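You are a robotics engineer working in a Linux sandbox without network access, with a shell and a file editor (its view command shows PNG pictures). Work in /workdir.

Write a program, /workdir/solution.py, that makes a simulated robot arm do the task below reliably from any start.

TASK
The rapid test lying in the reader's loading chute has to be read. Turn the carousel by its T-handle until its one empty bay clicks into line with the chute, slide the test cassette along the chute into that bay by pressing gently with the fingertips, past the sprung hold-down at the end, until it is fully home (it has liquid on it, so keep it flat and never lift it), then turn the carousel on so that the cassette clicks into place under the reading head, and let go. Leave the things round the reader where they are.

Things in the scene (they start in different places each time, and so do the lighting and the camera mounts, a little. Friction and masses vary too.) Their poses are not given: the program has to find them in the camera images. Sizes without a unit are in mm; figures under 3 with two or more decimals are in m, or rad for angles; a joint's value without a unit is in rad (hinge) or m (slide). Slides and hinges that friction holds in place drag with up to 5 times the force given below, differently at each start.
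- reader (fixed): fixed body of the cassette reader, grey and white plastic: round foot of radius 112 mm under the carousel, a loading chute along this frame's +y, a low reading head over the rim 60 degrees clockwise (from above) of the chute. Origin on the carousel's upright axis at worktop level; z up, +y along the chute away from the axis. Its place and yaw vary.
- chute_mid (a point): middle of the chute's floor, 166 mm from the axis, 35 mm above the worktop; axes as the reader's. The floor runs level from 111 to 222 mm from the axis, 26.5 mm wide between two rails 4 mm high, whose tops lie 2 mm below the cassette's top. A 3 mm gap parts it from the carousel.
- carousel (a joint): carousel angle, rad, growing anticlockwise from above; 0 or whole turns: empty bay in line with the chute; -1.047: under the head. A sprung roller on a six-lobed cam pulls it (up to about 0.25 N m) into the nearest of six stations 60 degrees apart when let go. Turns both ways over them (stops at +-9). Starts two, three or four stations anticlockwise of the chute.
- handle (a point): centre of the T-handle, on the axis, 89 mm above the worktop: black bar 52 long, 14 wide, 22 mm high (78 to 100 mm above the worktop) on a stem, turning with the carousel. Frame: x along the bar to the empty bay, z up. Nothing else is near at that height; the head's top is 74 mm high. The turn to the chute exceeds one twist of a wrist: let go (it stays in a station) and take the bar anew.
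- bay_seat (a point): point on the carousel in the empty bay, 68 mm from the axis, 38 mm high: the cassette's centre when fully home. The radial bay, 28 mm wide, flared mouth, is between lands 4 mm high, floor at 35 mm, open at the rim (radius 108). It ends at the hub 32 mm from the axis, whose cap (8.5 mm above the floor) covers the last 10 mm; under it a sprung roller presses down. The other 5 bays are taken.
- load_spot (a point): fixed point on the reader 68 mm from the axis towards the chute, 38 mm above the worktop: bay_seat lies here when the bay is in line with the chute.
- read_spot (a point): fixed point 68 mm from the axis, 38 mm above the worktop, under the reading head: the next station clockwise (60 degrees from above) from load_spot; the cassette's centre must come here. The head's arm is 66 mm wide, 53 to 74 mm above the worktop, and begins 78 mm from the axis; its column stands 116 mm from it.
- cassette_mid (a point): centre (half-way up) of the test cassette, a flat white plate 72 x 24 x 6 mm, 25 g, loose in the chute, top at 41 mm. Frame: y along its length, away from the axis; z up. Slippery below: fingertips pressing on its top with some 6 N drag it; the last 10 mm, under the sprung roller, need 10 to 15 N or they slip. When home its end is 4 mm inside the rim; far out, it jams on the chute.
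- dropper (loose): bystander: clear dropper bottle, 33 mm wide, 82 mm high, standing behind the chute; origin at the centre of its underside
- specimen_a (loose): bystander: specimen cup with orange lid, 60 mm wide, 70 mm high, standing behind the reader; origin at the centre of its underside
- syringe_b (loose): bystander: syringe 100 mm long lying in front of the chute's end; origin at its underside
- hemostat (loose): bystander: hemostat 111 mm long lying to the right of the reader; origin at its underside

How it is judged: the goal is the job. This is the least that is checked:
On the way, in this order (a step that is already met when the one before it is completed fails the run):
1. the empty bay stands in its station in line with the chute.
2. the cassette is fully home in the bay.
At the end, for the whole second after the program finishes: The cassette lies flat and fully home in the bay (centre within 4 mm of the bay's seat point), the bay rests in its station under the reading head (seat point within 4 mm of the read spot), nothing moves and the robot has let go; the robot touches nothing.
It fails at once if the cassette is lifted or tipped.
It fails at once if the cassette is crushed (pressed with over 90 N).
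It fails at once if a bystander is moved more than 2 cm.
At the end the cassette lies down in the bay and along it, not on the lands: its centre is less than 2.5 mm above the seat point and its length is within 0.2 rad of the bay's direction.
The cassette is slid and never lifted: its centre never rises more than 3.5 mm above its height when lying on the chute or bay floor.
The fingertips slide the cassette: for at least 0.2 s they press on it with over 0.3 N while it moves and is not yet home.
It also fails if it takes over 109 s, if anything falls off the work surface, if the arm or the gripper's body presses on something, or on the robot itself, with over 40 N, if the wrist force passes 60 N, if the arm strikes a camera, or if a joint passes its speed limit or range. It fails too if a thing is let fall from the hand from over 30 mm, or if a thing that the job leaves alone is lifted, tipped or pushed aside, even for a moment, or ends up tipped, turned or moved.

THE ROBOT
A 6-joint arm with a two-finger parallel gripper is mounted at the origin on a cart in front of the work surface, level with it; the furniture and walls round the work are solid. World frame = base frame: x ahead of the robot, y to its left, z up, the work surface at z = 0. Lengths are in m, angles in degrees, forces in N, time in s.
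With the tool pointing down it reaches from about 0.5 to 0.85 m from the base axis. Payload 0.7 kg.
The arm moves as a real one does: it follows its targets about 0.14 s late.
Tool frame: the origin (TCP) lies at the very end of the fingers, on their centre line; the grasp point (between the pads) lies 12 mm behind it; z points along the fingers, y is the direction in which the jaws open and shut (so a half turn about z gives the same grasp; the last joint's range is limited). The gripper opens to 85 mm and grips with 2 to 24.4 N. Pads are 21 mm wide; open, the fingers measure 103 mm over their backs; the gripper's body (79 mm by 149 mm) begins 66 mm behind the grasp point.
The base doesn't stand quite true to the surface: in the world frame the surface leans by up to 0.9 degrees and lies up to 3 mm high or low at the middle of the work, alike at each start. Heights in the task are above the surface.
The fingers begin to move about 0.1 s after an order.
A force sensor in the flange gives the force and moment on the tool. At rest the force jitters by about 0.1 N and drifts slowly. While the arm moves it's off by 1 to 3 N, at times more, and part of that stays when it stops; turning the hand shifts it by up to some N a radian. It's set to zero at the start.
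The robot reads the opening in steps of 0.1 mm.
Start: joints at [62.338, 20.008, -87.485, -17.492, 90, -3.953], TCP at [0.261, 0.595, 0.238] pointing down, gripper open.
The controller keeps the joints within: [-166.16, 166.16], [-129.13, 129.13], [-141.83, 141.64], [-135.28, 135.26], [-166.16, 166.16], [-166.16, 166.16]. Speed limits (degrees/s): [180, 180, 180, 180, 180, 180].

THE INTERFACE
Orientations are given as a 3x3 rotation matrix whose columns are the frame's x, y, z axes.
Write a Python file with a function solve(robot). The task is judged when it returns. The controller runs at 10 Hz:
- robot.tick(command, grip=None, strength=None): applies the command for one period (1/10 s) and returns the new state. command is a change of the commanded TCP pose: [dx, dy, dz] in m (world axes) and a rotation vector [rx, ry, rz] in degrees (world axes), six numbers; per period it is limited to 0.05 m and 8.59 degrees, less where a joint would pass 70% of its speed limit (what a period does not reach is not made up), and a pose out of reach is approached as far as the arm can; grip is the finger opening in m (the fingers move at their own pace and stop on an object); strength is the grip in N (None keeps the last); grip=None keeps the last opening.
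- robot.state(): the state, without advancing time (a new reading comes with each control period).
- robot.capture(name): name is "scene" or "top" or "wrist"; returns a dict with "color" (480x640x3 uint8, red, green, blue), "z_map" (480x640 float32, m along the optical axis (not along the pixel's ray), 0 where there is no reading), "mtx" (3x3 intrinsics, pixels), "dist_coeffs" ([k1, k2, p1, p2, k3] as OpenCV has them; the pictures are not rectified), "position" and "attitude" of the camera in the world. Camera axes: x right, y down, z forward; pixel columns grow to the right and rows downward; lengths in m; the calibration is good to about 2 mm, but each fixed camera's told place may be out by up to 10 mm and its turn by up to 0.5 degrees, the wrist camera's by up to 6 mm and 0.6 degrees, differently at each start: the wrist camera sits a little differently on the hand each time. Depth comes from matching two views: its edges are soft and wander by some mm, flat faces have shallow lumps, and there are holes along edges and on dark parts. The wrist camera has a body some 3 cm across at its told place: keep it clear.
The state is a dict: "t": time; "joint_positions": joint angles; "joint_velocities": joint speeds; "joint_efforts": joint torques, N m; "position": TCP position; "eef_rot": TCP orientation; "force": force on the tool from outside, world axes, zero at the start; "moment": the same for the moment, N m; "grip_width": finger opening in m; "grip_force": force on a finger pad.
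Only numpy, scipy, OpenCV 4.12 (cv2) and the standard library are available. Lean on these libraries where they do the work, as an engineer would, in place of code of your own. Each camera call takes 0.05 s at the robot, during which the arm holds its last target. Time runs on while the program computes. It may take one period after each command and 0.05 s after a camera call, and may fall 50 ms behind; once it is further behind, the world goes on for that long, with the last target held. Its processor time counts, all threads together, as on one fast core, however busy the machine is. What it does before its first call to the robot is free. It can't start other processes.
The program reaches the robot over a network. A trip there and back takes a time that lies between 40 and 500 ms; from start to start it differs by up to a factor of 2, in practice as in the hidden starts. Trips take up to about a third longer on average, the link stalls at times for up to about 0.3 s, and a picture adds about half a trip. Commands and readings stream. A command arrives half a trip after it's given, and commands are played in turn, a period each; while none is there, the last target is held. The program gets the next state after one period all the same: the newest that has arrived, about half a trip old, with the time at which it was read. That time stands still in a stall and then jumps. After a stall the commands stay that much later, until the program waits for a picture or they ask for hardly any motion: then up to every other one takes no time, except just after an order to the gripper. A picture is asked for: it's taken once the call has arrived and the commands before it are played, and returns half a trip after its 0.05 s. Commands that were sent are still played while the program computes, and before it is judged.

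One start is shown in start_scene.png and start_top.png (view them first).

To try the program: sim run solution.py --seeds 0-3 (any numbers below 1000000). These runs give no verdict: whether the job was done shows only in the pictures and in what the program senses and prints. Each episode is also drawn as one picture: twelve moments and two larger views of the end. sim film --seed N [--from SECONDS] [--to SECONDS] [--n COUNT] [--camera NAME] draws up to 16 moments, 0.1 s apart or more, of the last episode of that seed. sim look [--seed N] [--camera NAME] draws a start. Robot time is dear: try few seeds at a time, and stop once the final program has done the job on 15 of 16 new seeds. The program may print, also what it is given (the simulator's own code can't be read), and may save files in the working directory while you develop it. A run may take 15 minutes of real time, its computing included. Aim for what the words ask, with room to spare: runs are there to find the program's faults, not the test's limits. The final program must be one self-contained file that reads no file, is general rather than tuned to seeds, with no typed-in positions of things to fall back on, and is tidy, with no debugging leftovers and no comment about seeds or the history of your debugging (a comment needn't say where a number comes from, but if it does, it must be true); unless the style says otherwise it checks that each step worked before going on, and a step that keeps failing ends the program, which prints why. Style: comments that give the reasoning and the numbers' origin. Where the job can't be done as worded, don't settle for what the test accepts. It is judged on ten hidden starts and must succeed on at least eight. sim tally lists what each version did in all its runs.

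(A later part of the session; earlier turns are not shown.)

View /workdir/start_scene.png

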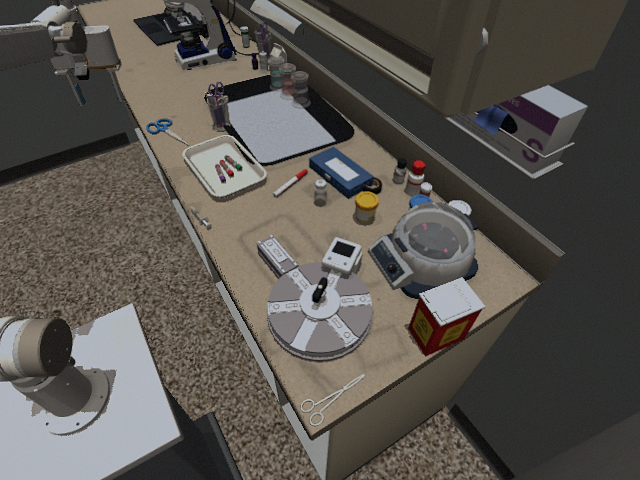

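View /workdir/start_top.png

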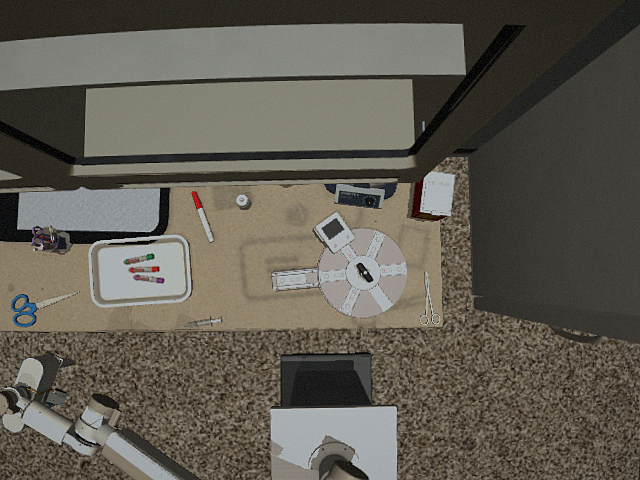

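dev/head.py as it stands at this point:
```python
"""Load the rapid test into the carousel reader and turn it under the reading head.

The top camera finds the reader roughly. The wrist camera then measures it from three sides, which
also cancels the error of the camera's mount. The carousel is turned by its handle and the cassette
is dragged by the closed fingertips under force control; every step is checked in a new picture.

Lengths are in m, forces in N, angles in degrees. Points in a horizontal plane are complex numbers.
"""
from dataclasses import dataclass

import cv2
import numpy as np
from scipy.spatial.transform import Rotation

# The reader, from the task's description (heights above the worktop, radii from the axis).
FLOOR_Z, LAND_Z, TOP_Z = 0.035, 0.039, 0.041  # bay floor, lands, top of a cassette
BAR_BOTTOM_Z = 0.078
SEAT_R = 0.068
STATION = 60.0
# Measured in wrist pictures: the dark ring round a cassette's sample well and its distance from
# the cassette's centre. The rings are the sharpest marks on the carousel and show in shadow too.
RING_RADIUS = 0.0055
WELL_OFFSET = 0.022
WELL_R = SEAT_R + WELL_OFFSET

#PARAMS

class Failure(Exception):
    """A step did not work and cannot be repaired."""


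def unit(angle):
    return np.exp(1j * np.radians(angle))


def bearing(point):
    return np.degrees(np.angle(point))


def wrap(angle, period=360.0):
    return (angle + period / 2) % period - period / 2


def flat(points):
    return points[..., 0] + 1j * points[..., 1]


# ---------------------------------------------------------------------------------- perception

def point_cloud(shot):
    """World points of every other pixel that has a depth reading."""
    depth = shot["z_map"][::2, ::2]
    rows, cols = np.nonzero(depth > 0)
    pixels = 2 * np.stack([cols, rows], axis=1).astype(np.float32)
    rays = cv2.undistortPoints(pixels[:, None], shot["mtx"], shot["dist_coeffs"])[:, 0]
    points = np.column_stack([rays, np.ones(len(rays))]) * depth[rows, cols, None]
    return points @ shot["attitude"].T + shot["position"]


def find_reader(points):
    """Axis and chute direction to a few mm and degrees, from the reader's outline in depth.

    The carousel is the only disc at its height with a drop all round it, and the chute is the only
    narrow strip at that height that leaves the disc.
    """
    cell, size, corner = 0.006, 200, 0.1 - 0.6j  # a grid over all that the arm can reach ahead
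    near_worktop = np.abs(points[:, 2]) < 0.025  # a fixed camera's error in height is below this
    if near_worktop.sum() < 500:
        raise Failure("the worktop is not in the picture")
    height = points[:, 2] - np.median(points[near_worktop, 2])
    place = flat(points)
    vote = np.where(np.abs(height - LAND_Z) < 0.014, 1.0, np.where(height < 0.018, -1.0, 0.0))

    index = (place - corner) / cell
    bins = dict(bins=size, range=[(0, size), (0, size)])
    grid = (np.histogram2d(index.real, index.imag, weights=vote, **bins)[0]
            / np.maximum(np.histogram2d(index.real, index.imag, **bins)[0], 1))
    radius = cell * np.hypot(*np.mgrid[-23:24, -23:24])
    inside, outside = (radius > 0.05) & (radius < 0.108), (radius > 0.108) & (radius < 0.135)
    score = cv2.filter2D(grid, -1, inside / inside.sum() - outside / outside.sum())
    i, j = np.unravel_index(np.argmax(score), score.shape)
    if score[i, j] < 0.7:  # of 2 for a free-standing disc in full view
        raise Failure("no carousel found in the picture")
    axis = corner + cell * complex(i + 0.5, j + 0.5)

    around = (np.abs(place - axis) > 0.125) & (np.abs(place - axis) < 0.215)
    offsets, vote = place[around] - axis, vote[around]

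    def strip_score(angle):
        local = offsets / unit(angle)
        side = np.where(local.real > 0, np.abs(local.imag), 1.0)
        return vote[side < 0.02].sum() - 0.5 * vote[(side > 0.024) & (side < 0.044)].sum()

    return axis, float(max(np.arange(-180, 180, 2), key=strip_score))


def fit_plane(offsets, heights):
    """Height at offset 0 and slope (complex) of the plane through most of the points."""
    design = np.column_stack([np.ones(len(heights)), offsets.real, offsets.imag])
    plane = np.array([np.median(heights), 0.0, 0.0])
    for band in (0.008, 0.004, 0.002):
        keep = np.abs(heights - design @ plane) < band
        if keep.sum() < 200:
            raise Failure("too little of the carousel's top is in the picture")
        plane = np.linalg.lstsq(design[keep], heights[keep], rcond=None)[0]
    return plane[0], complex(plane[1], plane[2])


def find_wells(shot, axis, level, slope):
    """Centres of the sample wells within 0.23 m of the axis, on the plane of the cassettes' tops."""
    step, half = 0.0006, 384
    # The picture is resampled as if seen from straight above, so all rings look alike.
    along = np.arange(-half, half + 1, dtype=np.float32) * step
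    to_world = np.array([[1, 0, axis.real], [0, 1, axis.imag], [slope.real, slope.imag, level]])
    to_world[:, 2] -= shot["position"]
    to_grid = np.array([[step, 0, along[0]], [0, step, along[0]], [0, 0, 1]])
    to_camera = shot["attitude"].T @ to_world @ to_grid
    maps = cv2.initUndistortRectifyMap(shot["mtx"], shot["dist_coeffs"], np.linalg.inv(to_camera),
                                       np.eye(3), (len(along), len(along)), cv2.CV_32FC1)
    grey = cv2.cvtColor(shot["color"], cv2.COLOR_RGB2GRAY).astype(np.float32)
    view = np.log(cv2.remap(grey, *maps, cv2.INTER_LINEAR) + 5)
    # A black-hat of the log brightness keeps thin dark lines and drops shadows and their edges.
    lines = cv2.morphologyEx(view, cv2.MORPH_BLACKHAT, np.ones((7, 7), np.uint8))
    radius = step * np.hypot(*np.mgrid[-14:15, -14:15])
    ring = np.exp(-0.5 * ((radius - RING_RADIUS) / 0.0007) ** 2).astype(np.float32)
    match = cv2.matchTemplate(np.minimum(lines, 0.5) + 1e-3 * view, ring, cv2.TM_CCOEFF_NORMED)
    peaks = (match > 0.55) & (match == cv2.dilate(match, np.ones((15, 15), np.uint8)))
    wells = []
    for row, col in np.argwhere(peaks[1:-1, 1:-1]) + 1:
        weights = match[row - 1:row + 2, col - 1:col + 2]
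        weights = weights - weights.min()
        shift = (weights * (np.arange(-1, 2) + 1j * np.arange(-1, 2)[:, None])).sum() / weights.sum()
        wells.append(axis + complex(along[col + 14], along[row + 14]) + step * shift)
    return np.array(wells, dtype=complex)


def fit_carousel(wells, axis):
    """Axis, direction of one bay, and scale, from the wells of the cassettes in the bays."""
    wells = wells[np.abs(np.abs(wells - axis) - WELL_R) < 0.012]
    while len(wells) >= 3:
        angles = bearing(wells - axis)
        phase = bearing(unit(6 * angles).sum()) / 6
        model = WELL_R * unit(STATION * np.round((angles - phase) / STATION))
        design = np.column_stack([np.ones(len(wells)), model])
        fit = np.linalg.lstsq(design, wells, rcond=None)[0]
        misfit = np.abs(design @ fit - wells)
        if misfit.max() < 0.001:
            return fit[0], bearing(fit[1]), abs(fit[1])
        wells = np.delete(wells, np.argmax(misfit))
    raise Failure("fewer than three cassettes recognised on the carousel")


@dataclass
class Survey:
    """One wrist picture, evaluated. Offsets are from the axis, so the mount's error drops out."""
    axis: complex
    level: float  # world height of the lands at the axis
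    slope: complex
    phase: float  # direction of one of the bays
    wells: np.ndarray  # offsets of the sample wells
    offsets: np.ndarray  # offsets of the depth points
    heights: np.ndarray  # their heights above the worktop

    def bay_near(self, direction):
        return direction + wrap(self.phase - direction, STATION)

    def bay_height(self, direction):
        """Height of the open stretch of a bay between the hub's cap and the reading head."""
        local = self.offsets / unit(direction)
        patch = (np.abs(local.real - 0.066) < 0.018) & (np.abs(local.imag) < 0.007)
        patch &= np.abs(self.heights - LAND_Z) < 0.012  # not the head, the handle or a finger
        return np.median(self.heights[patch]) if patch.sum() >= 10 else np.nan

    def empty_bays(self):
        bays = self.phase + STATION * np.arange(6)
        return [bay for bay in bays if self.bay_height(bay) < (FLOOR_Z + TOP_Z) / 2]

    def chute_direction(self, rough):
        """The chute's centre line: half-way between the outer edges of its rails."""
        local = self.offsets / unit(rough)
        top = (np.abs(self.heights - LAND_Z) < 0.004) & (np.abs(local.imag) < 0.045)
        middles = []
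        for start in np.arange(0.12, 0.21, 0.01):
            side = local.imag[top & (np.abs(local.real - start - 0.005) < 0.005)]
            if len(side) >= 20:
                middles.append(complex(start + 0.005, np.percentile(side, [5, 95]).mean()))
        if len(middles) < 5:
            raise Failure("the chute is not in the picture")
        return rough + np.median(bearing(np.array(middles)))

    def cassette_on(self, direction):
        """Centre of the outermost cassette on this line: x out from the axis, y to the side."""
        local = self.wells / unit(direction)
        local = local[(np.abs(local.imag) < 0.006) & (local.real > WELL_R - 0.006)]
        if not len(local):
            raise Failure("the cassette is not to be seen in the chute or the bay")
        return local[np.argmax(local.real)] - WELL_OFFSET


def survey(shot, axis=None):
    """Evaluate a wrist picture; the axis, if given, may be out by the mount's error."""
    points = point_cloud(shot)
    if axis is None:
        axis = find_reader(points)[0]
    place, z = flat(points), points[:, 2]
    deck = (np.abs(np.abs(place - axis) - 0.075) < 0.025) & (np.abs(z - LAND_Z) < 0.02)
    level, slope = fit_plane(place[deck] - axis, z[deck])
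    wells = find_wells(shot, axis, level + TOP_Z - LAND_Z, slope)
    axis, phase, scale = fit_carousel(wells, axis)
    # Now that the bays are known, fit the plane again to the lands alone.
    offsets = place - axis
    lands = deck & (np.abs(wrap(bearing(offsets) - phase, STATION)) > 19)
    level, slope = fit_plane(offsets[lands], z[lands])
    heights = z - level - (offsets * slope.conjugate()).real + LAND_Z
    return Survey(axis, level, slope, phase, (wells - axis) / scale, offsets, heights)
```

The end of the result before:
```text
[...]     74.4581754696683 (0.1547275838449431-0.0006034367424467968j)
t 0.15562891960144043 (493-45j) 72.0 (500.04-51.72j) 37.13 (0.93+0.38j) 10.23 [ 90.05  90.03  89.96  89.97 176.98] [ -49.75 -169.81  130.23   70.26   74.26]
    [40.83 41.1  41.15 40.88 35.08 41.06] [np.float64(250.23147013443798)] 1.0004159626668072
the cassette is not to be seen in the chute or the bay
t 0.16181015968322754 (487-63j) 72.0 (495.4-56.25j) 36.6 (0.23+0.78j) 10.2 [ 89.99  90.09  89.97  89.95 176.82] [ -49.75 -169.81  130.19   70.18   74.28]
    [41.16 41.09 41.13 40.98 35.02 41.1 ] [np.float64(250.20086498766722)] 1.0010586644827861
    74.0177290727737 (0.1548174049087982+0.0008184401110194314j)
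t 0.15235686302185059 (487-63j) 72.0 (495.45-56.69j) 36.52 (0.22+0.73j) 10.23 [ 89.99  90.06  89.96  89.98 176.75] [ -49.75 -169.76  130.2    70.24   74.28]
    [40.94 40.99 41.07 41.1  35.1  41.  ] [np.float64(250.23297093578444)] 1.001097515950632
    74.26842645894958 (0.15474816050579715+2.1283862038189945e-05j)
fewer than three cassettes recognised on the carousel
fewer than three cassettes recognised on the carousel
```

```bash
cd /workdir/dev; python3 - <<'E'
s=open('head.py').read()
s=s.replace('''    wells = wells[np.abs(np.abs(wells - axis) - WELL_R) < 0.012]
''','''    # The given axis is rough: take the place near it that has most wells at the right distance.
    shifts = np.arange(-0.035, 0.035, 0.001)
    trials = (axis + shifts + 1j * shifts[:, None]).ravel()
    errors = np.minimum(np.abs(np.abs(wells - trials[:, None]) - WELL_R), 0.003)
    best = np.argmin(errors.sum(axis=1))
    axis, wells = trials[best], wells[errors[best] < 0.003]
''')
s=s.replace('''def survey(shot, axis=None):
    """Evaluate a wrist picture; the axis, if given, may be out by the mount's error."""
    points = point_cloud(shot)
    if axis is None:
        axis = find_reader(points)[0]
''','''def survey(shot, axis):
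    """Evaluate a wrist picture, given the carousel's axis to within 35 mm."""
    points = point_cloud(shot)
''')
s=s.replace("    lands = deck & (np.abs(wrap(bearing(offsets) - phase, STATION)) > 19)","""    lands = (np.abs(np.abs(offsets) - 0.075) < 0.025) & (np.abs(z - level) < 0.01)
    lands[lands] = np.abs(wrap(bearing(offsets[lands]) - phase, STATION)) > 19""")
open('head.py','w').write(s)
E
cat > arm.py <<'E'


# -------------------------------------------------------------------------------------- motion

def pointing_down(yaw):
    """Tool orientation with the fingers down and the tool's x (the camera's side) at this yaw."""
    return Rotation.from_euler("xz", [180, yaw], degrees=True)


class Arm:
    """Keeps track of the commanded pose, since the controller only takes changes of it."""

    def __init__(self, robot):
        self.robot = robot
        self.state = robot.state()
        self.lean = Rotation.identity()  # from the world's upright to the reader's
        self.position = self.state["position"].copy()
        self.yaw = bearing(flat(self.state["eef_rot"][:, 0]))
        self.rotation = pointing_down(self.yaw)

    def adopt_pose(self):
        """At rest and touching nothing, the arm stands on its target: take that as the command."""
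        self.position = self.state["position"].copy()
        self.rotation = Rotation.from_matrix(self.state["eef_rot"])

    def step(self, position=None, yaw=None, **gripper):
        position = self.position if position is None else position
        self.yaw = self.yaw if yaw is None else yaw
        rotation = self.lean * pointing_down(self.yaw)
        change = [*(position - self.position), *(rotation * self.rotation.inv()).as_rotvec(degrees=True)]
        self.position, self.rotation = position, rotation
        self.state = self.robot.tick(change, **gripper)
        return self.state

    def move(self, position=None, yaw=None, speed=0.15, turn_speed=55.0, **gripper):
        """Straight move with a soft start and stop; the peak speed is 1.5 times the given mean."""
        start, start_yaw = self.position, self.yaw
        way = np.zeros(3) if position is None else position - start
        turn = 0.0 if yaw is None else yaw - start_yaw
        periods = int(np.ceil(max(np.linalg.norm(way) / speed, abs(turn) / turn_speed, 0.5) / PERIOD))
        for share in np.arange(1, periods + 1) / periods:
            share = share * share * (3 - 2 * share)
            self.step(start + share * way, start_yaw + share * turn, **gripper)
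            gripper = {}

    def wait(self, seconds, **gripper):
        for _ in range(round(seconds / PERIOD)):
            self.step(**gripper)
            gripper = {}
E
cat > p2.py <<'E'
PERIOD=.1
import pickle
class Tap:
    def __init__(s,r): s.r=r; s.log=[]; s.caps=[]; s.cmd=np.zeros(6); s.tag=''
    def state(s): return s.r.state()
    def tick(s,c,**k):
        st=s.r.tick(c,**k); s.cmd=s.cmd+c; s.log.append((s.tag,s.arm.position.copy(),s.arm.yaw,st)); return st
    def capture(s,n):
        c=s.r.capture(n); s.caps.append((n,c,s.r.state())); return c
def solve(robot):
    robot=Tap(robot)
    try: run(robot)
    finally: pickle.dump((robot.log,robot.caps),open('/workdir/dev/p2.pkl','wb'))
def run(robot):
    np.set_printoptions(suppress=True,precision=2)
    arm=Arm(robot); robot.arm=arm
    axis,ch=find_reader(point_cloud(robot.capture('top')))
    P=lambda c,z:np.array([c.real,c.imag,z])
    vs=[];ys=[ch,ch-90,ch-180]
    for i,y in enumerate(ys):
        arm.move(P(axis-.045*unit(y),.185),y,speed=.2); arm.wait(1.5)
        v=survey(robot.capture('wrist'),axis); vs.append(v)
        if i==0: arm.wait(.3); arm.adopt_pose()
        print(v.axis,v.level,v.slope*57.3,v.phase,v.empty_bays())
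    D=np.column_stack([np.ones(3),unit(np.array(ys))])
    a=np.linalg.lstsq(D,[v.axis for v in vs],rcond=None);sl=np.linalg.lstsq(D,[v.slope for v in vs],rcond=None)
    print(a[0]*1e3,np.sqrt(a[1])*1e3,sl[0]*57.3,np.sqrt(sl[1])*57.3)
    axis=a[0][0];slope=sl[0][0];level=np.mean([v.level for v in vs])
    ch=vs[1].chute_direction(ch); cas=vs[1].cassette_on(ch); bay=vs[1].empty_bays()[0]; print(ch,cas,bay)
    arm.lean=Rotation.from_rotvec([slope.imag,-slope.real,0])
    W=lambda c,h:P(axis,level)+arm.lean.apply(P(c,h-LAND_Z))
    turn=(ch-bay)%360
    if turn>200: turn-=360
    y0=(ch if turn>0 else ch-180)-turn
    robot.tag='grasp'
    arm.move(W(0,.125),y0,grip=.045); arm.wait(.5); arm.move(W(0,.08),speed=.05); arm.wait(1); arm.wait(1.5,grip=0,strength=24)
    robot.tag='turn'
    arm.move(yaw=y0+turn,turn_speed=40); arm.wait(1.5)
    robot.capture('wrist'); robot.tag='open'
    arm.wait(1.2,grip=.045); robot.capture('wrist'); arm.move(W(0,.125),speed=.08); arm.move(W(-.045*unit(arm.yaw),.18)); arm.wait(1.2)
    v=survey(robot.capture('wrist'),axis); print('after',v.bay_near(ch)-ch,v.empty_bays())
    r=cas.real+.004
    arm.move(W(r*unit(ch),.12),ch,grip=0); arm.move(W(r*unit(ch),.051),speed=.06); arm.wait(1.5)
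    robot.tag='touch'; f0=arm.state['force'][2]; h=.051
    while arm.state['force'][2]-f0<1.5 and h>.03:
        h-=.0003; arm.step(W(r*unit(ch),h))
    arm.wait(2)
    for i in range(3):
        if arm.state['force'][2]-f0>12: break
        h-=.0005; arm.step(W(r*unit(ch),h)); arm.wait(1.5)
    robot.capture('wrist')
    arm.move(W(r*unit(ch),.06),speed=.03); arm.wait(1)
E
cat head.py arm.py p2.py > x.py; sim run x.py --seeds 0
cat > lg.py <<'E'
import pickle,sys,numpy as np
np.set_printoptions(suppress=True,linewidth=200,precision=2,floatmode='fixed')
log,caps=pickle.load(open(sys.argv[1],'rb'))
st=int(sys.argv[3]) if len(sys.argv)>3 else 1
for tag,p,y,s in log[::st]:
    if tag in sys.argv[2].split(','):
        ya=np.degrees(np.arctan2(s['eef_rot'][1,0],s['eef_rot'][0,0]))
        print(tag,'%.2f'%s['t'],p*1e3,'%.1f %.1f'%(y,ya),(s['position']-p)*1e3,'F',s['force'],'Mz %.2f w %.1f g %.1f'%(s['moment'][2],s['grip_width']*1e3,s['grip_force']))
E
python3 lg.py p2.pkl grasp,turn,open 2 | head -90; python3 lg.py p2.pkl touch
```

```text
seed 0: ran (48.46 s, 0.57 s of it while the program computed)
  peaks (forces smoothed over 0.04 s; joint_speed as a share of its limit): {'wrist_N': 12.08, 'joint_speed': 0.46}
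  printed:
    (0.49906148159529384-0.060722029283182426j) 0.0370867259531711 (-0.17715235143389696+0.20413724276398618j) 10.247973262244464 [np.float64(250.24797326224447)]
    (0.49602300883242295-0.054903661632456226j) 0.0371649421900809 (0.3814155977191176+0.757253593046043j) 10.220300066795682 [np.float64(250.2203000667957)]
    (0.5018138272397533-0.05177182835681157j) 0.03707552353959138 (0.9733899792982953+0.20250634524279024j) 10.23550658352604 [np.float64(250.23550658352605)]
    [500.45-56.26j  -4.66 +0.09j] [0.05] [ 0.39+0.2j  -0.16+0.55j] [0.02]
    73.89969762141229 (0.15481453169178425+0.0011435104622602556j) 250.2203000667957
    after 0.030630002893303754 [np.float64(73.9303276243056)]
seed 0 drawn, picture: /workdir/dev/pics/film_6_0.png
1 run
grasp 13.86 [512.86 -24.84 168.95] -107.0 -106.0 [ 4.56 11.18 16.03] F [ -1.74 -10.33  -0.15] Mz -0.10 w 85.5 g 0.0
grasp 14.04 [504.41 -45.45 139.15] -108.8 -106.1 [14.66 30.81 44.48] F [-1.52 -9.16  0.92] Mz -0.09 w 74.5 g 0.0
grasp 14.26 [499.86 -56.55 123.11] -109.8 -107.7 [11.16 24.31 34.32] F [ -1.57 -10.40  -0.70] Mz -0.09 w 47.2 g 0.0
grasp 14.44 [499.86 -56.55 123.11] -109.8 -109.3 [ 3.32  5.11 10.04] F [-1.66 -9.93 -1.76] Mz -0.09 w 45.0 g 0.0
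grasp 14.65 [499.86 -56.55 123.11] -109.8 -109.9 [ 0.65 -0.91  1.18] F [ -1.77 -10.51  -0.39] Mz -0.09 w 45.0 g 0.0
grasp 14.85 [499.87 -56.55 121.56] -109.8 -109.8 [ 0.36 -0.52  2.11] F [ -1.68 -10.45  -0.11] Mz -0.09 w 45.0 g 0.0
grasp 15.05 [499.94 -56.51 111.44] -109.8 -109.8 [ 0.14 -0.42 11.81] F [ -1.65 -10.55   0.41] Mz -0.10 w 45.0 g 0.0
grasp 15.26 [500.04 -56.46  96.87] -109.8 -109.8 [ 0.09 -0.23 21.21] F [ -1.99 -10.45   0.06] Mz -0.09 w 45.0 g 0.0
grasp 15.45 [500.13 -56.42  83.79] -109.8 -109.7 [-0.24  0.30 22.81] F [-1.47 -9.58  0.43] Mz -0.09 w 45.0 g 0.0
grasp 15.63 [500.17 -56.40  78.11] -109.8 -109.7 [-0.06  0.72 16.12] F [ -1.01 -10.28  -0.08] Mz -0.09 w 45.0 g 0.0
grasp 15.82 [500.17 -56.40  78.11] -109.8 -109.7 [-0.08  0.92  4.78] F [ -1.98 -10.25  -0.18] Mz -0.10 w 45.0 g 0.0
grasp 16.06 [500.17 -56.40  78.11] -109.8 -109.7 [0.14 0.87 0.29] F [ -1.48 -10.08   0.02] Mz -0.09 w 45.0 g 0.0
grasp 16.25 [500.17 -56.40  78.11] -109.8 -109.7 [0.20 0.65 0.18] F [ -1.74 -10.03   0.14] Mz -0.09 w 45.0 g 0.0
grasp 16.40 [500.17 -56.40  78.11] -109.8 -109.7 [0.13 0.40 0.13] F [ -2.36 -10.18   0.14] Mz -0.10 w 45.0 g 0.0
grasp 16.66 [500.17 -56.40  78.11] -109.8 -109.8 [0.04 0.04 0.04] F [-1.78 -9.88  0.09] Mz -0.09 w 45.0 g 0.0
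grasp 16.86 [500.17 -56.40  78.11] -109.8 -109.8 [ 0.03 -0.03  0.02] F [-1.78 -9.86  0.00] Mz -0.09 w 45.0 g 0.0
grasp 17.07 [500.17 -56.40  78.11] -109.8 -109.8 [0.03 0.00 0.02] F [ -1.80 -10.09  -0.24] Mz -0.09 w 37.2 g 0.0
grasp 17.25 [500.17 -56.40  78.11] -109.8 -109.7 [-0.05  0.04  0.02] F [ -1.96 -10.16  -1.80] Mz -0.10 w 13.9 g 24.0
grasp 17.46 [500.17 -56.40  78.11] -109.8 -109.5 [-0.03  0.03  0.01] F [ -3.14 -10.16   1.15] Mz -0.09 w 13.9 g 24.0
grasp 17.64 [500.17 -56.40  78.11] -109.8 -109.5 [-0.04  0.03  0.01] F [ -3.02 -10.50   1.08] Mz -0.10 w 13.9 g 24.0
grasp 17.82 [500.17 -56.40  78.11] -109.8 -109.5 [-0.04  0.02  0.01] F [ -2.95 -10.50   1.04] Mz -0.10 w 13.9 g 24.0
grasp 18.06 [500.17 -56.40  78.11] -109.8 -109.5 [-0.03  0.02  0.01] F [ -3.06 -10.46   0.81] Mz -0.09 w 13.9 g 24.0
turn 18.21 [500.17 -56.40  78.11] -109.5 -109.5 [-0.04  0.02  0.02] F [ -3.45 -10.22   0.94] Mz -0.09 w 13.9 g 24.0
turn 18.38 [500.17 -56.40  78.11] -107.5 -109.5 [-0.03  0.03  0.01] F [ -3.32 -10.17   1.16] Mz -0.09 w 13.9 g 24.0
turn 18.66 [500.17 -56.40  78.11] -103.7 -109.0 [-0.03  0.02  0.02] F [ -2.87 -10.07   0.72] Mz -0.09 w 13.9 g 24.0
turn 18.86 [500.17 -56.40  78.11] -98.3 -106.5 [-0.03  0.02  0.01] F [-2.38 -9.76  1.31] Mz -0.09 w 13.9 g 24.0
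turn 19.05 [500.17 -56.40  78.11] -91.4 -103.1 [-0.02  0.05  0.00] F [-2.99 -9.49  2.85] Mz -0.52 w 13.9 g 24.1
turn 19.26 [500.17 -56.40  78.11] -83.3 -96.9 [-0.01  0.04  0.00] F [-2.75 -9.26  1.78] Mz -0.48 w 13.9 g 24.1
turn 19.47 [500.17 -56.40  78.11] -74.1 -89.3 [0.02 0.04 0.01] F [-1.41 -9.24  1.50] Mz -0.44 w 13.9 g 24.0
turn 19.63 [500.17 -56.40  78.11] -63.9 -82.2 [0.04 0.03 0.02] F [ 0.12 -8.41  1.00] Mz -0.38 w 13.9 g 24.0
turn 19.82 [500.17 -56.40  78.11] -53.1 -73.1 [0.08 0.03 0.02] F [ 0.84 -9.44  0.25] Mz -0.30 w 13.9 g 24.0
turn 20.06 [500.17 -56.40  78.11] -41.7 -61.0 [0.11 0.04 0.02] F [ 2.99 -8.62 -0.17] Mz -0.19 w 13.9 g 24.0
turn 20.26 [500.17 -56.40  78.11] -29.9 -49.8 [0.15 0.05 0.02] F [ 3.94 -8.16  0.52] Mz -0.12 w 13.9 g 24.0
turn 20.43 [500.17 -56.40  78.11] -17.9 -40.5 [0.17 0.10 0.01] F [ 3.28 -6.11  1.62] Mz -0.55 w 14.0 g 24.1
turn 20.65 [500.17 -56.40  78.11] -6.0 -27.5 [0.19 0.13 0.01] F [ 4.95 -6.05  0.24] Mz -0.40 w 13.9 g 24.0
turn 20.85 [500.17 -56.40  78.11] 5.8 -15.3 [0.21 0.16 0.02] F [ 5.24 -5.21  0.77] Mz -0.30 w 13.9 g 24.0
turn 21.03 [500.17 -56.40  78.11] 17.2 -4.3 [0.22 0.19 0.03] F [ 5.21 -3.92 -0.67] Mz -0.19 w 13.9 g 24.0
turn 21.26 [500.17 -56.40  78.11] 28.0 9.0 [0.22 0.23 0.02] F [ 6.06 -2.87 -0.16] Mz -0.08 w 13.9 g 24.0
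turn 21.43 [500.17 -56.40  78.11] 38.2 18.3 [0.23 0.30 0.01] F [ 2.44 -0.31  1.36] Mz -0.36 w 13.9 g 24.1
turn 21.66 [500.17 -56.40  78.11] 47.4 30.4 [0.20 0.32 0.01] F [2.37 0.31 0.46] Mz -0.36 w 13.9 g 24.0
turn 21.86 [500.17 -56.40  78.11] 55.6 40.5 [0.19 0.34 0.02] F [ 2.44 -1.01  1.46] Mz -0.27 w 13.9 g 24.0
turn 22.01 [500.17 -56.40  78.11] 62.4 47.3 [0.17 0.35 0.01] F [1.41 0.94 1.51] Mz -0.21 w 13.9 g 24.0
turn 22.15 [500.17 -56.40  78.11] 67.9 53.3 [0.16 0.37 0.02] F [0.55 0.84 0.96] Mz -0.16 w 13.9 g 24.0
turn 22.44 [500.17 -56.40  78.11] 71.7 63.3 [0.14 0.37 0.01] F [-0.76  1.27  1.81] Mz -0.04 w 13.9 g 24.0
turn 22.65 [500.17 -56.40  78.11] 73.6 67.4 [0.13 0.38 0.02] F [-1.76  0.77  2.19] Mz -0.03 w 13.9 g 24.0
turn 22.86 [500.17 -56.40  78.11] 73.9 71.3 [0.12 0.39 0.01] F [-1.45  1.79  2.25] Mz -0.00 w 13.9 g 24.0
turn 23.05 [500.17 -56.40  78.11] 73.9 73.5 [0.11 0.39 0.00] F [-2.85  0.60  3.17] Mz 0.01 w 13.9 g 24.0
turn 23.24 [500.17 -56.40  78.11] 73.9 73.8 [0.12 0.38 0.01] F [-2.36  0.48  2.72] Mz 0.01 w 13.9 g 24.0
turn 23.46 [500.17 -56.40  78.11] 73.9 73.8 [0.11 0.39 0.00] F [-2.26  0.80  2.92] Mz -0.04 w 13.9 g 24.0
turn 23.66 [500.17 -56.40  78.11] 73.9 73.9 [0.11 0.39 0.00] F [-2.32  0.78  2.62] Mz -0.06 w 13.9 g 24.0
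turn 23.87 [500.17 -56.40  78.11] 73.9 73.9 [0.11 0.39 0.01] F [-2.56  0.94  2.65] Mz -0.06 w 13.9 g 24.0
turn 24.06 [500.17 -56.40  78.11] 73.9 73.9 [0.11 0.39 0.01] F [-2.36  0.62  2.52] Mz -0.06 w 13.9 g 24.0
turn 24.06 [500.17 -56.40  78.11] 73.9 73.9 [0.11 0.39 0.01] F [-2.36  0.62  2.52] Mz -0.06 w 13.9 g 24.0
open 24.85 [500.17 -56.40  78.11] 73.9 73.9 [0.11 0.38 0.00] F [-2.44  1.33  2.63] Mz -0.06 w 13.9 g 24.0
open 25.06 [500.17 -56.40  78.11] 73.9 73.9 [-0.30 -1.92 -0.11] F [-0.63 -0.05  0.21] Mz 0.01 w 27.0 g 0.0
open 25.26 [500.17 -56.40  78.11] 73.9 73.9 [-0.41 -1.93 -0.22] F [-0.96  0.33 -0.35] Mz -0.01 w 44.4 g 0.0
open 25.43 [500.17 -56.40  78.11] 73.9 73.9 [-0.32 -1.95 -0.14] F [-0.77  0.33 -0.32] Mz -0.00 w 45.0 g 0.0
open 25.66 [500.17 -56.40  78.11] 73.9 73.9 [-0.35 -1.93 -0.17] F [-0.76  0.50  0.00] Mz 0.00 w 45.0 g 0.0
open 25.78 [500.17 -56.40  78.11] 73.9 73.9 [-0.34 -1.93 -0.16] F [-0.62  0.59  0.52] Mz 0.00 w 45.0 g 0.0
open 26.48 [500.09 -56.44  89.77] 73.9 73.9 [ -0.29  -1.88 -11.86] F [-1.12 -0.07  0.09] Mz -0.00 w 45.0 g 0.0
open 26.68 [499.94 -56.51 111.44] 73.9 73.8 [ -2.41  -1.28 -33.03] F [-1.15  0.69 -0.50] Mz -0.00 w 45.0 g 0.0
open 26.87 [499.86 -56.55 123.11] 73.9 73.8 [ -2.21  -0.99 -30.21] F [-2.45  0.75 -0.58] Mz 0.01 w 45.0 g 0.0
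open 26.92 [495.34 -71.84 142.38] 73.9 73.8 [  3.01  14.15 -43.58] F [-0.86  0.71 -0.68] Mz 0.01 w 45.0 g 0.0
open 27.26 [488.34 -95.46 172.17] 73.9 73.9 [ 11.16  38.73 -50.14] F [-0.30  0.59 -0.56] Mz 0.00 w 45.0 g 0.0
open 27.48 [487.01 -99.98 177.87] 73.9 74.1 [  9.47  35.88 -43.96] F [-1.55  1.68 -0.17] Mz 0.00 w 45.0 g 0.0
open 27.68 [487.01 -99.98 177.87] 73.9 74.1 [  4.22  13.30 -15.03] F [-1.58  0.69 -0.83] Mz 0.01 w 45.0 g 0.0
open 27.88 [487.01 -99.98 177.87] 73.9 73.7 [ 0.47  0.52 -0.79] F [-1.06  0.67 -0.11] Mz -0.00 w 45.0 g 0.0
open 28.09 [487.01 -99.98 177.87] 73.9 74.0 [ 0.03  1.64 -0.59] F [-0.63  0.37 -0.16] Mz 0.00 w 45.0 g 0.0
open 28.29 [487.01 -99.98 177.87] 73.9 74.0 [ 0.17  1.48 -0.30] F [-1.14  0.53  0.27] Mz -0.00 w 45.0 g 0.0
open 28.42 [487.01 -99.98 177.87] 73.9 74.0 [ 0.10  0.83 -0.16] F [-1.23  0.52  0.49] Mz -0.00 w 45.0 g 0.0
open 29.23 [487.73 -97.48 177.12] 73.9 73.9 [-0.76 -2.55  0.73] F [-0.50  0.74 -0.10] Mz 0.00 w 45.0 g 0.0
open 29.42 [492.93 -79.59 171.74] 73.9 73.9 [ -5.96 -20.45   6.11] F [-0.36  0.53  0.23] Mz -0.00 w 44.8 g 0.0
open 29.63 [501.77 -49.16 162.59] 73.9 73.5 [-12.27 -46.17  15.17] F [-1.19  0.02 -1.19] Mz -0.01 w 19.2 g 0.0
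open 29.83 [512.63 -11.75 151.35] 73.9 73.7 [-15.41 -59.97  19.97] F [-0.47  0.38 -0.05] Mz 0.01 w 0.6 g 0.0
open 30.03 [523.90  27.05 139.68] 73.9 73.9 [-18.06 -64.38  19.83] F [-0.88 -0.83  0.02] Mz 0.00 w 0.4 g 0.0
open 30.15 [533.95  61.66 129.27] 73.9 73.9 [-23.12 -76.17  21.97] F [-2.17 -0.31  0.26] Mz 0.00 w 0.4 g 0.0
open 30.43 [541.17  86.52 121.80] 73.9 74.3 [-15.93 -45.28  13.80] F [-0.48 -0.83 -0.83] Mz 0.00 w 0.4 g 0.0
open 30.60 [543.94  96.05 118.94] 73.9 73.7 [-11.65 -42.35  11.96] F [-0.53 -0.81  0.22] Mz -0.00 w 0.4 g 0.0
open 30.82 [543.97  96.07 113.83] 73.9 74.1 [ -4.01 -10.28   8.62] F [-0.90  0.10  0.46] Mz 0.00 w 0.4 g 0.0
open 31.03 [544.06  96.11 101.05] 73.9 74.0 [-0.58 -0.14 17.95] F [-1.00 -0.05 -0.18] Mz 0.01 w 0.4 g 0.0
open 31.22 [544.17  96.17  84.44] 73.9 73.9 [ 1.33  0.11 31.31] F [-0.49  0.09  0.28] Mz 0.00 w 0.4 g 0.0
open 31.43 [544.29  96.23  67.83] 73.9 73.9 [ 1.58  0.03 35.61] F [-1.32 -0.58  0.25] Mz 0.01 w 0.4 g 0.0
open 31.63 [544.37  96.27  55.05] 73.9 73.9 [ 0.38 -0.12 30.24] F [-0.97  1.02  0.81] Mz 0.00 w 0.4 g 0.0
open 31.82 [544.41  96.29  49.94] 73.9 73.9 [ 0.04 -0.19 19.94] F [-0.15  0.61  0.54] Mz 0.01 w 0.4 g 0.0
open 32.02 [544.41  96.29  49.94] 73.9 73.9 [-0.06 -0.22  6.75] F [-0.87  0.71  0.82] Mz 0.00 w 0.4 g 0.0
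open 32.19 [544.41  96.29  49.94] 73.9 73.9 [-0.05 -0.08  1.05] F [-1.11  0.30  0.27] Mz 0.00 w 0.4 g 0.0
open 32.42 [544.41  96.29  49.94] 73.9 73.9 [0.16 0.13 0.25] F [-1.18  0.55  0.30] Mz 0.01 w 0.4 g 0.0
open 32.58 [544.41  96.29  49.94] 73.9 73.9 [0.10 0.12 0.16] F [-0.90  0.61  0.30] Mz 0.00 w 0.4 g 0.0
open 32.84 [544.41  96.29  49.94] 73.9 73.9 [0.04 0.12 0.06] F [-1.03  0.43  0.34] Mz 0.00 w 0.4 g 0.0
open 33.02 [544.41  96.29  49.94] 73.9 73.9 [0.03 0.11 0.03] F [-1.04  0.40  0.44] Mz -0.00 w 0.4 g 0.0
touch 33.43 [544.41  96.29  49.64] 73.9 73.9 [0.02 0.11 0.32] F [-0.90  0.14  0.83] Mz 0.00 w 0.4 g 0.0
touch 33.52 [544.41  96.29  49.34] 73.9 73.9 [0.02 0.11 0.63] F [-1.13  0.47  0.63] Mz -0.00 w 0.4 g 0.0
touch 33.63 [544.42  96.29  49.04] 73.9 73.9 [0.01 0.11 0.91] F [-1.27  0.42  0.48] Mz 0.01 w 0.4 g 0.0
touch 33.73 [544.42  96.29  48.74] 73.9 73.9 [-0.06  0.11  0.94] F [-1.30  0.55  0.79] Mz 0.00 w 0.4 g 0.0
touch 33.80 [544.42  96.29  48.44] 73.9 73.9 [0.07 0.11 1.12] F [-0.73  0.32  0.60] Mz 0.00 w 0.4 g 0.0
touch 33.92 [544.42  96.29  48.14] 73.9 73.9 [-0.04  0.11  0.99] F [-1.22 -0.16  1.04] Mz 0.01 w 0.4 g 0.0
touch 34.02 [544.42  96.29  47.84] 73.9 73.9 [-0.11  0.09  0.94] F [-1.38  0.21  0.62] Mz 0.01 w 0.4 g 0.0
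touch 34.14 [544.43  96.30  47.54] 73.9 73.9 [-0.06  0.10  0.92] F [-0.97 -0.14  0.54] Mz 0.00 w 0.4 g 0.0
touch 34.21 [544.43  96.30  47.24] 73.9 73.9 [-0.05  0.10  1.03] F [-1.10  0.20  0.49] Mz 0.00 w 0.4 g 0.0
touch 34.33 [544.43  96.30  46.94] 73.9 73.9 [-0.03  0.10  0.98] F [-0.79  0.30  0.11] Mz 0.00 w 0.4 g 0.0
touch 34.39 [544.43  96.30  46.64] 73.9 73.9 [-0.02  0.10  1.11] F [-0.90  0.02  0.34] Mz 0.01 w 0.4 g 0.0
touch 34.39 [544.43  96.30  46.34] 73.9 73.9 [-0.02  0.10  1.41] F [-0.90  0.02  0.34] Mz 0.01 w 0.4 g 0.0
touch 34.63 [544.44  96.30  46.04] 73.9 73.9 [-0.03  0.11  1.02] F [-0.89  0.28  0.62] Mz 0.01 w 0.4 g 0.0
touch 34.70 [544.44  96.30  45.74] 73.9 73.9 [-0.03  0.10  1.23] F [-0.74  0.38  0.82] Mz -0.00 w 0.4 g 0.0
touch 34.83 [544.44  96.30  45.44] 73.9 73.9 [0.01 0.10 1.29] F [-0.64  0.34  1.00] Mz 0.00 w 0.4 g 0.0
touch 34.91 [544.44  96.30  45.14] 73.9 73.9 [-0.01  0.09  1.37] F [-0.75  0.28  0.64] Mz -0.00 w 0.4 g 0.0
touch 35.02 [544.44  96.31  44.84] 73.9 73.9 [-0.01  0.10  1.33] F [-0.50  0.45  0.22] Mz -0.00 w 0.4 g 0.0
touch 35.10 [544.45  96.31  44.54] 73.9 73.9 [-0.01  0.10  1.39] F [-0.38  0.32  0.47] Mz 0.00 w 0.4 g 0.0
touch 35.23 [544.45  96.31  44.24] 73.9 73.9 [-0.01  0.10  1.32] F [-0.63  0.21  0.14] Mz -0.00 w 0.4 g 0.0
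touch 35.34 [544.45  96.31  43.94] 73.9 73.9 [-0.01  0.09  1.27] F [-0.83  0.19  0.53] Mz 0.00 w 0.4 g 0.0
touch 35.43 [544.45  96.31  43.64] 73.9 73.9 [-0.01  0.09  1.30] F [-0.64 -0.10  0.19] Mz -0.00 w 0.4 g 0.0
touch 35.51 [544.46  96.31  43.34] 73.9 73.9 [-0.00  0.10  1.38] F [-0.83  0.01  0.14] Mz 0.00 w 0.4 g 0.0
touch 35.62 [544.46  96.31  43.04] 73.9 73.9 [-0.01  0.10  1.35] F [-1.05 -0.04  0.14] Mz 0.01 w 0.4 g 0.0
touch 35.72 [544.46  96.31  42.74] 73.9 73.9 [-0.02  0.09  1.35] F [-1.10  0.05  0.12] Mz 0.01 w 0.4 g 0.0
touch 35.84 [544.46  96.31  42.44] 73.9 73.9 [-0.01  0.10  1.28] F [-1.27  0.12  0.35] Mz 0.01 w 0.4 g 0.0
touch 35.92 [544.46  96.31  42.14] 73.9 73.9 [-0.01  0.09  1.32] F [-1.40 -0.08  0.41] Mz 0.01 w 0.4 g 0.0
touch 36.01 [544.47  96.32  41.84] 73.9 73.9 [-0.01  0.09  1.38] F [-1.18  0.20  0.82] Mz 0.01 w 0.4 g 0.0
touch 36.11 [544.47  96.32  41.54] 73.9 73.9 [-0.00  0.10  1.38] F [-1.07  0.13  0.71] Mz 0.00 w 0.4 g 0.0
touch 36.24 [544.47  96.32  41.24] 73.9 73.9 [-0.01  0.09  1.27] F [-0.83  0.06  0.67] Mz 0.00 w 0.4 g 0.0
touch 36.32 [544.47  96.32  40.94] 73.9 73.9 [-0.01  0.09  1.35] F [-0.77  0.37  0.47] Mz 0.01 w 0.4 g 0.0
touch 36.42 [544.47  96.32  40.64] 73.9 73.9 [-0.01  0.09  1.35] F [-1.21  0.59  0.24] Mz 0.00 w 0.4 g 0.0
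touch 36.48 [544.48  96.32  40.34] 73.9 73.9 [-0.01  0.09  1.45] F [-0.86  0.25  0.25] Mz -0.00 w 0.4 g 0.0
touch 36.62 [544.48  96.32  40.04] 73.9 73.9 [-0.01  0.08  1.35] F [-1.25  0.64  0.57] Mz 0.00 w 0.4 g 0.0
touch 36.73 [544.48  96.32  39.74] 73.9 73.9 [-0.01  0.09  1.29] F [-1.28  0.73  0.23] Mz -0.00 w 0.4 g 0.0
touch 36.82 [544.48  96.32  39.44] 73.9 73.9 [-0.01  0.09  1.35] F [-0.86  0.18  0.41] Mz 0.00 w 0.4 g 0.0
touch 36.93 [544.48  96.32  39.14] 73.9 73.9 [-0.01  0.09  1.30] F [-0.80  0.98  0.06] Mz 0.00 w 0.4 g 0.0
touch 37.02 [544.49  96.33  38.84] 73.9 73.9 [-0.01  0.09  1.32] F [-0.69  0.58  0.20] Mz 0.00 w 0.4 g 0.0
touch 37.12 [544.49  96.33  38.54] 73.9 73.9 [-0.01  0.08  1.35] F [-0.75  0.43  0.22] Mz 0.00 w 0.4 g 0.0
touch 37.24 [544.49  96.33  38.24] 73.9 73.9 [-0.01  0.08  1.27] F [-1.06 -0.02  0.39] Mz 0.00 w 0.4 g 0.0
touch 37.33 [544.49  96.33  37.94] 73.9 73.9 [-0.01  0.08  1.30] F [-0.88  0.02  0.50] Mz 0.00 w 0.4 g 0.0
touch 37.43 [544.49  96.33  37.64] 73.9 73.9 [-0.00  0.08  1.30] F [-0.58 -0.13  0.72] Mz 0.00 w 0.4 g 0.0
touch 37.53 [544.50  96.33  37.34] 73.9 73.9 [-0.01  0.08  1.30] F [-0.62 -0.17  0.58] Mz -0.00 w 0.4 g 0.0
touch 37.63 [544.50  96.33  37.04] 73.9 73.9 [0.15 0.09 1.49] F [-0.78 -0.46  1.18] Mz 0.01 w 0.4 g 0.4
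touch 37.73 [544.50  96.33  36.74] 73.9 73.9 [0.36 0.10 1.78] F [-1.14 -0.46  1.84] Mz 0.01 w 0.4 g 0.7
touch 37.80 [544.50  96.33  36.44] 73.9 73.9 [0.52 0.12 2.07] F [-1.52 -0.08  2.38] Mz 0.00 w 0.4 g 1.0
touch 37.92 [544.50  96.33  36.44] 73.9 73.9 [0.78 0.14 2.04] F [-1.97 -0.12  3.72] Mz 0.01 w 0.4 g 1.6
touch 38.03 [544.50  96.33  36.44] 73.9 73.9 [1.06 0.16 2.03] F [-2.17  0.21  4.67] Mz 0.01 w 0.4 g 2.2
touch 38.10 [544.50  96.33  36.44] 73.9 73.9 [1.20 0.17 2.02] F [-2.56 -0.16  6.48] Mz -0.00 w 0.4 g 2.9
touch 38.23 [544.50  96.33  36.44] 73.9 73.9 [1.38 0.20 2.00] F [-3.07 -0.60  7.08] Mz -0.01 w 0.4 g 3.4
touch 38.32 [544.50  96.33  36.44] 73.9 73.9 [1.40 0.20 1.99] F [-3.12 -0.26  7.13] Mz -0.01 w 0.4 g 3.5
touch 38.43 [544.50  96.33  36.44] 73.9 73.9 [1.43 0.21 2.00] F [-2.92 -0.57  7.32] Mz -0.01 w 0.4 g 3.4
touch 38.53 [544.50  96.33  36.44] 73.9 73.9 [1.43 0.21 2.00] F [-3.00 -0.25  7.19] Mz -0.01 w 0.4 g 3.4
touch 38.60 [544.50  96.33  36.44] 73.9 73.9 [1.43 0.20 2.00] F [-3.10 -0.21  7.05] Mz -0.01 w 0.4 g 3.4
touch 38.74 [544.50  96.33  36.44] 73.9 73.9 [1.43 0.21 2.00] F [-3.24 -0.31  6.99] Mz -0.01 w 0.4 g 3.4
touch 38.81 [544.50  96.33  36.44] 73.9 73.9 [1.43 0.20 2.00] F [-3.10 -0.28  7.01] Mz -0.01 w 0.4 g 3.4
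touch 38.93 [544.50  96.33  36.44] 73.9 73.9 [1.42 0.20 2.00] F [-3.07 -0.31  6.79] Mz -0.01 w 0.4 g 3.4
touch 39.03 [544.50  96.33  36.44] 73.9 73.9 [1.44 0.20 2.01] F [-2.96 -0.46  6.95] Mz -0.01 w 0.4 g 3.4
touch 39.14 [544.50  96.33  36.44] 73.9 73.9 [1.43 0.20 2.01] F [-2.90 -0.15  7.24] Mz -0.01 w 0.4 g 3.4
touch 39.18 [544.50  96.33  36.44] 73.9 73.9 [1.43 0.20 2.00] F [-2.98 -0.40  7.16] Mz -0.01 w 0.4 g 3.4
touch 39.32 [544.50  96.33  36.44] 73.9 73.9 [1.43 0.20 2.01] F [-3.10 -0.30  7.11] Mz -0.01 w 0.4 g 3.4
touch 39.42 [544.50  96.33  36.44] 73.9 73.9 [1.43 0.21 2.00] F [-3.04 -0.25  6.99] Mz -0.01 w 0.4 g 3.4
touch 39.51 [544.50  96.33  36.44] 73.9 73.9 [1.42 0.21 2.00] F [-2.95 -0.27  6.89] Mz -0.02 w 0.4 g 3.4
touch 39.62 [544.50  96.33  36.44] 73.9 73.9 [1.43 0.20 2.00] F [-2.82 -0.21  6.95] Mz -0.01 w 0.4 g 3.4
touch 39.73 [544.50  96.33  36.44] 73.9 73.9 [1.43 0.20 2.01] F [-2.93 -0.24  7.16] Mz -0.02 w 0.4 g 3.4
touch 39.83 [544.50  96.33  36.44] 73.9 73.9 [1.43 0.20 2.00] F [-2.81 -0.41  7.02] Mz -0.01 w 0.4 g 3.4
touch 39.89 [544.51  96.34  35.94] 73.9 73.9 [1.42 0.20 2.51] F [-3.14 -0.25  7.12] Mz -0.01 w 0.4 g 3.4
touch 40.00 [544.51  96.34  35.94] 73.9 73.9 [1.42 0.20 2.50] F [-2.90 -0.16  7.11] Mz -0.02 w 0.4 g 3.4
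touch 40.13 [544.51  96.34  35.94] 73.9 73.9 [1.45 0.21 2.49] F [-3.65 -0.17  7.62] Mz -0.01 w 0.4 g 3.8
touch 40.20 [544.51  96.34  35.94] 73.9 73.9 [1.47 0.21 2.48] F [-4.74 -0.11  9.19] Mz -0.01 w 0.4 g 4.5
touch 40.28 [544.51  96.34  35.94] 73.9 73.9 [1.51 0.22 2.49] F [-4.69 -0.08  8.92] Mz 0.00 w 0.4 g 4.3
touch 40.43 [544.51  96.34  35.94] 73.9 73.9 [1.53 0.22 2.48] F [-4.98 -0.46  9.31] Mz 0.00 w 0.4 g 4.4
touch 40.53 [544.51  96.34  35.94] 73.9 73.9 [1.52 0.21 2.48] F [-4.88 -0.37  9.06] Mz 0.00 w 0.4 g 4.5
touch 40.64 [544.51  96.34  35.94] 73.9 73.9 [1.52 0.22 2.48] F [-4.97 -0.20  9.00] Mz -0.00 w 0.4 g 4.5
touch 40.70 [544.51  96.34  35.94] 73.9 73.9 [1.53 0.22 2.48] F [-4.87 -0.43  9.09] Mz 0.00 w 0.4 g 4.5
touch 40.83 [544.51  96.34  35.94] 73.9 73.9 [1.52 0.21 2.48] F [-4.98 -0.17  8.94] Mz -0.01 w 0.4 g 4.5
touch 40.93 [544.51  96.34  35.94] 73.9 73.9 [1.53 0.22 2.48] F [-5.00 -0.22  9.33] Mz 0.00 w 0.4 g 4.5
touch 41.02 [544.51  96.34  35.94] 73.9 73.9 [1.53 0.22 2.48] F [-4.93 -0.30  9.35] Mz -0.00 w 0.4 g 4.5
touch 41.12 [544.51  96.34  35.94] 73.9 73.9 [1.52 0.22 2.49] F [-5.10 -0.14  9.23] Mz -0.00 w 0.4 g 4.5
touch 41.23 [544.51  96.34  35.94] 73.9 73.9 [1.53 0.22 2.49] F [-5.04 -0.48  9.05] Mz 0.00 w 0.4 g 4.5
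touch 41.33 [544.51  96.34  35.94] 73.9 73.9 [1.53 0.22 2.48] F [-4.90 -0.17  9.46] Mz 0.00 w 0.4 g 4.5
touch 41.41 [544.51  96.34  35.94] 73.9 73.9 [1.53 0.22 2.48] F [-5.02 -0.10  9.41] Mz -0.01 w 0.4 g 4.5
touch 41.52 [544.51  96.34  35.44] 73.9 73.9 [1.52 0.22 2.99] F [-5.03 -0.30  9.19] Mz 0.00 w 0.4 g 4.5
touch 41.62 [544.51  96.34  35.44] 73.9 73.9 [1.52 0.21 2.98] F [-5.00 -0.17  9.08] Mz -0.00 w 0.4 g 4.5
touch 41.73 [544.51  96.34  35.44] 73.9 73.9 [1.63 0.23 2.98] F [-4.82 -0.17  9.10] Mz 0.01 w 0.4 g 4.4
touch 41.83 [544.51  96.34  35.44] 73.9 73.9 [1.85 0.25 2.98] F [-5.00 -0.34  9.99] Mz 0.00 w 0.4 g 4.9
touch 41.91 [544.51  96.34  35.44] 73.9 73.9 [1.90 0.26 2.98] F [-4.81 -0.21  9.66] Mz 0.00 w 0.4 g 4.7
touch 42.03 [544.51  96.34  35.44] 73.9 73.9 [1.90 0.25 2.97] F [-5.11 -0.35 10.01] Mz 0.01 w 0.4 g 4.9
touch 42.13 [544.51  96.34  35.44] 73.9 73.9 [1.90 0.25 2.97] F [-4.80 -0.44  9.79] Mz 0.01 w 0.4 g 4.9
touch 42.23 [544.51  96.34  35.44] 73.9 73.9 [1.91 0.26 2.98] F [-4.85 -0.20  9.71] Mz 0.00 w 0.4 g 4.9
touch 42.33 [544.51  96.34  35.44] 73.9 73.9 [1.90 0.25 2.96] F [-5.28 -0.53  9.66] Mz 0.00 w 0.4 g 4.9
touch 42.41 [544.51  96.34  35.44] 73.9 73.9 [1.90 0.25 2.97] F [-4.91 -0.34  9.82] Mz 0.01 w 0.4 g 4.9
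touch 42.53 [544.51  96.34  35.44] 73.9 73.9 [1.91 0.25 2.97] F [-5.09 -0.33  9.79] Mz -0.01 w 0.4 g 4.9
touch 42.63 [544.51  96.34  35.44] 73.9 73.9 [1.90 0.25 2.97] F [-5.15 -0.48  9.90] Mz 0.01 w 0.4 g 4.9
touch 42.73 [544.51  96.34  35.44] 73.9 73.9 [1.90 0.26 2.97] F [-5.15 -0.35  9.78] Mz 0.01 w 0.4 g 4.9
touch 42.83 [544.51  96.34  35.44] 73.9 73.9 [1.90 0.26 2.97] F [-4.64 -0.40 10.00] Mz 0.01 w 0.4 g 4.9
touch 42.93 [544.51  96.34  35.44] 73.9 73.9 [1.90 0.25 2.97] F [-5.09 -0.18  9.93] Mz 0.00 w 0.4 g 4.9
touch 43.02 [544.51  96.34  35.44] 73.9 73.9 [1.91 0.25 2.98] F [-4.97 -0.66  9.85] Mz 0.00 w 0.4 g 4.9
touch 43.08 [544.51  96.34  34.94] 73.9 73.9 [1.91 0.25 3.48] F [-5.03 -0.50  9.95] Mz 0.00 w 0.4 g 4.9
touch 43.20 [544.51  96.34  34.94] 73.9 73.9 [1.90 0.25 3.47] F [-5.16 -0.19  9.76] Mz 0.01 w 0.4 g 4.9
touch 43.33 [544.51  96.34  34.94] 73.9 73.9 [1.90 0.26 3.47] F [-5.12 -0.44  9.66] Mz 0.01 w 0.4 g 4.9
touch 43.42 [544.51  96.34  34.94] 73.9 73.9 [2.11 0.27 3.47] F [-5.30 -0.21  9.91] Mz 0.01 w 0.4 g 5.1
touch 43.52 [544.51  96.34  34.94] 73.9 73.9 [2.17 0.27 3.46] F [-6.14 -0.16 11.03] Mz 0.01 w 0.4 g 5.6
touch 43.63 [544.51  96.34  34.94] 73.9 73.9 [2.24 0.28 3.46] F [-5.93 -0.33 10.82] Mz 0.00 w 0.4 g 5.4
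touch 43.72 [544.51  96.34  34.94] 73.9 73.9 [2.23 0.28 3.46] F [-6.19 -0.41 10.78] Mz 0.01 w 0.4 g 5.4
touch 43.83 [544.51  96.34  34.94] 73.9 73.9 [2.24 0.28 3.47] F [-5.73  0.14 11.10] Mz 0.01 w 0.4 g 5.4
touch 43.88 [544.51  96.34  34.94] 73.9 73.9 [2.24 0.28 3.47] F [-5.83 -0.35 10.83] Mz 0.01 w 0.4 g 5.4
touch 44.03 [544.51  96.34  34.94] 73.9 73.9 [2.24 0.28 3.46] F [-6.01 -0.57 10.87] Mz 0.00 w 0.4 g 5.4
touch 44.12 [544.51  96.34  34.94] 73.9 73.9 [2.24 0.28 3.46] F [-5.90 -0.44 10.84] Mz 0.00 w 0.4 g 5.4
touch 44.23 [544.51  96.34  34.94] 73.9 73.9 [2.23 0.28 3.46] F [-5.65 -0.31 10.96] Mz 0.00 w 0.4 g 5.4
touch 44.33 [544.51  96.34  34.94] 73.9 73.9 [2.24 0.29 3.47] F [-6.11 -0.47 10.84] Mz 0.00 w 0.4 g 5.4
touch 44.41 [544.51  96.34  34.94] 73.9 73.9 [2.24 0.28 3.47] F [-6.03 -0.42 10.70] Mz 0.01 w 0.4 g 5.4
touch 44.53 [544.51  96.34  34.94] 73.9 73.9 [2.24 0.28 3.47] F [-5.76 -0.11 10.77] Mz 0.00 w 0.4 g 5.4
touch 44.63 [544.51  96.34  34.94] 73.9 73.9 [2.24 0.28 3.47] F [-5.99 -0.45 10.85] Mz 0.01 w 0.4 g 5.4
touch 45.09 [544.51  96.34  35.76] 73.9 73.9 [2.25 0.28 2.65] F [-5.91 -0.34 10.71] Mz 0.01 w 0.4 g 5.4
touch 45.21 [544.49  96.33  37.97] 73.9 73.9 [2.27 0.29 0.44] F [-5.84 -0.39 10.84] Mz 0.01 w 0.4 g 5.4
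touch 45.28 [544.47  96.32  41.16] 73.9 73.9 [ 2.29  0.30 -2.75] F [-5.80 -0.20 10.84] Mz 0.01 w 0.4 g 5.4
touch 45.40 [544.44  96.30  44.95] 73.9 73.9 [ 2.30  0.31 -6.54] F [-5.52 -0.32 10.82] Mz 0.00 w 0.4 g 5.4
touch 45.49 [544.42  96.29  48.93] 73.9 73.9 [  2.11   0.31 -10.46] F [ 0.39 -0.17  5.31] Mz 0.01 w 0.4 g 2.7
touch 45.56 [544.39  96.28  52.72] 73.9 73.9 [  0.88   0.20 -14.24] F [-0.36 -0.27  3.79] Mz 0.00 w 0.4 g 1.8
touch 45.71 [544.37  96.27  55.91] 73.9 74.0 [ -2.40  -0.11 -15.97] F [-1.24  0.75  0.20] Mz -0.00 w 0.4 g 0.0
touch 45.81 [544.35  96.26  58.12] 73.9 74.0 [ -2.32  -0.07 -14.25] F [-1.02  0.17 -0.02] Mz -0.00 w 0.4 g 0.0
touch 45.90 [544.35  96.26  58.94] 73.9 73.9 [ -2.75  -0.12 -12.37] F [-0.57  0.04 -0.34] Mz -0.00 w 0.4 g 0.0
touch 46.02 [544.35  96.26  58.94] 73.9 73.9 [-2.09 -0.06 -7.50] F [-0.57  0.31 -0.33] Mz 0.01 w 0.4 g 0.0
touch 46.12 [544.35  96.26  58.94] 73.9 73.9 [-1.09  0.03 -3.59] F [-1.31 -0.26  0.46] Mz 0.00 w 0.4 g 0.0
touch 46.21 [544.35  96.26  58.94] 73.9 73.9 [-0.59  0.07 -1.44] F [-0.79  0.05 -0.04] Mz 0.01 w 0.4 g 0.0
touch 46.29 [544.35  96.26  58.94] 73.9 73.9 [-0.39  0.10 -0.58] F [-0.84  0.23 -0.56] Mz 0.00 w 0.4 g 0.0
touch 46.42 [544.35  96.26  58.94] 73.9 73.9 [-0.30  0.10 -0.29] F [-1.33  0.23 -0.65] Mz -0.00 w 0.4 g 0.0
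touch 46.52 [544.35  96.26  58.94] 73.9 73.9 [-0.21  0.12 -0.20] F [-1.24  0.29 -0.58] Mz 0.00 w 0.4 g 0.0
touch 46.61 [544.35  96.26  58.94] 73.9 73.9 [-0.14  0.14 -0.14] F [-0.96  0.11 -0.64] Mz 0.01 w 0.4 g 0.0
touch 46.68 [544.35  96.26  58.94] 73.9 73.9 [-0.11  0.14 -0.12] F [-1.24  0.08 -0.48] Mz 0.01 w 0.4 g 0.0
touch 46.82 [544.35  96.26  58.94] 73.9 73.9 [-0.07  0.15 -0.08] F [-0.95  0.36 -0.36] Mz 0.00 w 0.4 g 0.0
touch 46.92 [544.35  96.26  58.94] 73.9 73.9 [-0.06  0.14 -0.07] F [-0.92  0.31 -0.29] Mz 0.00 w 0.4 g 0.0
```

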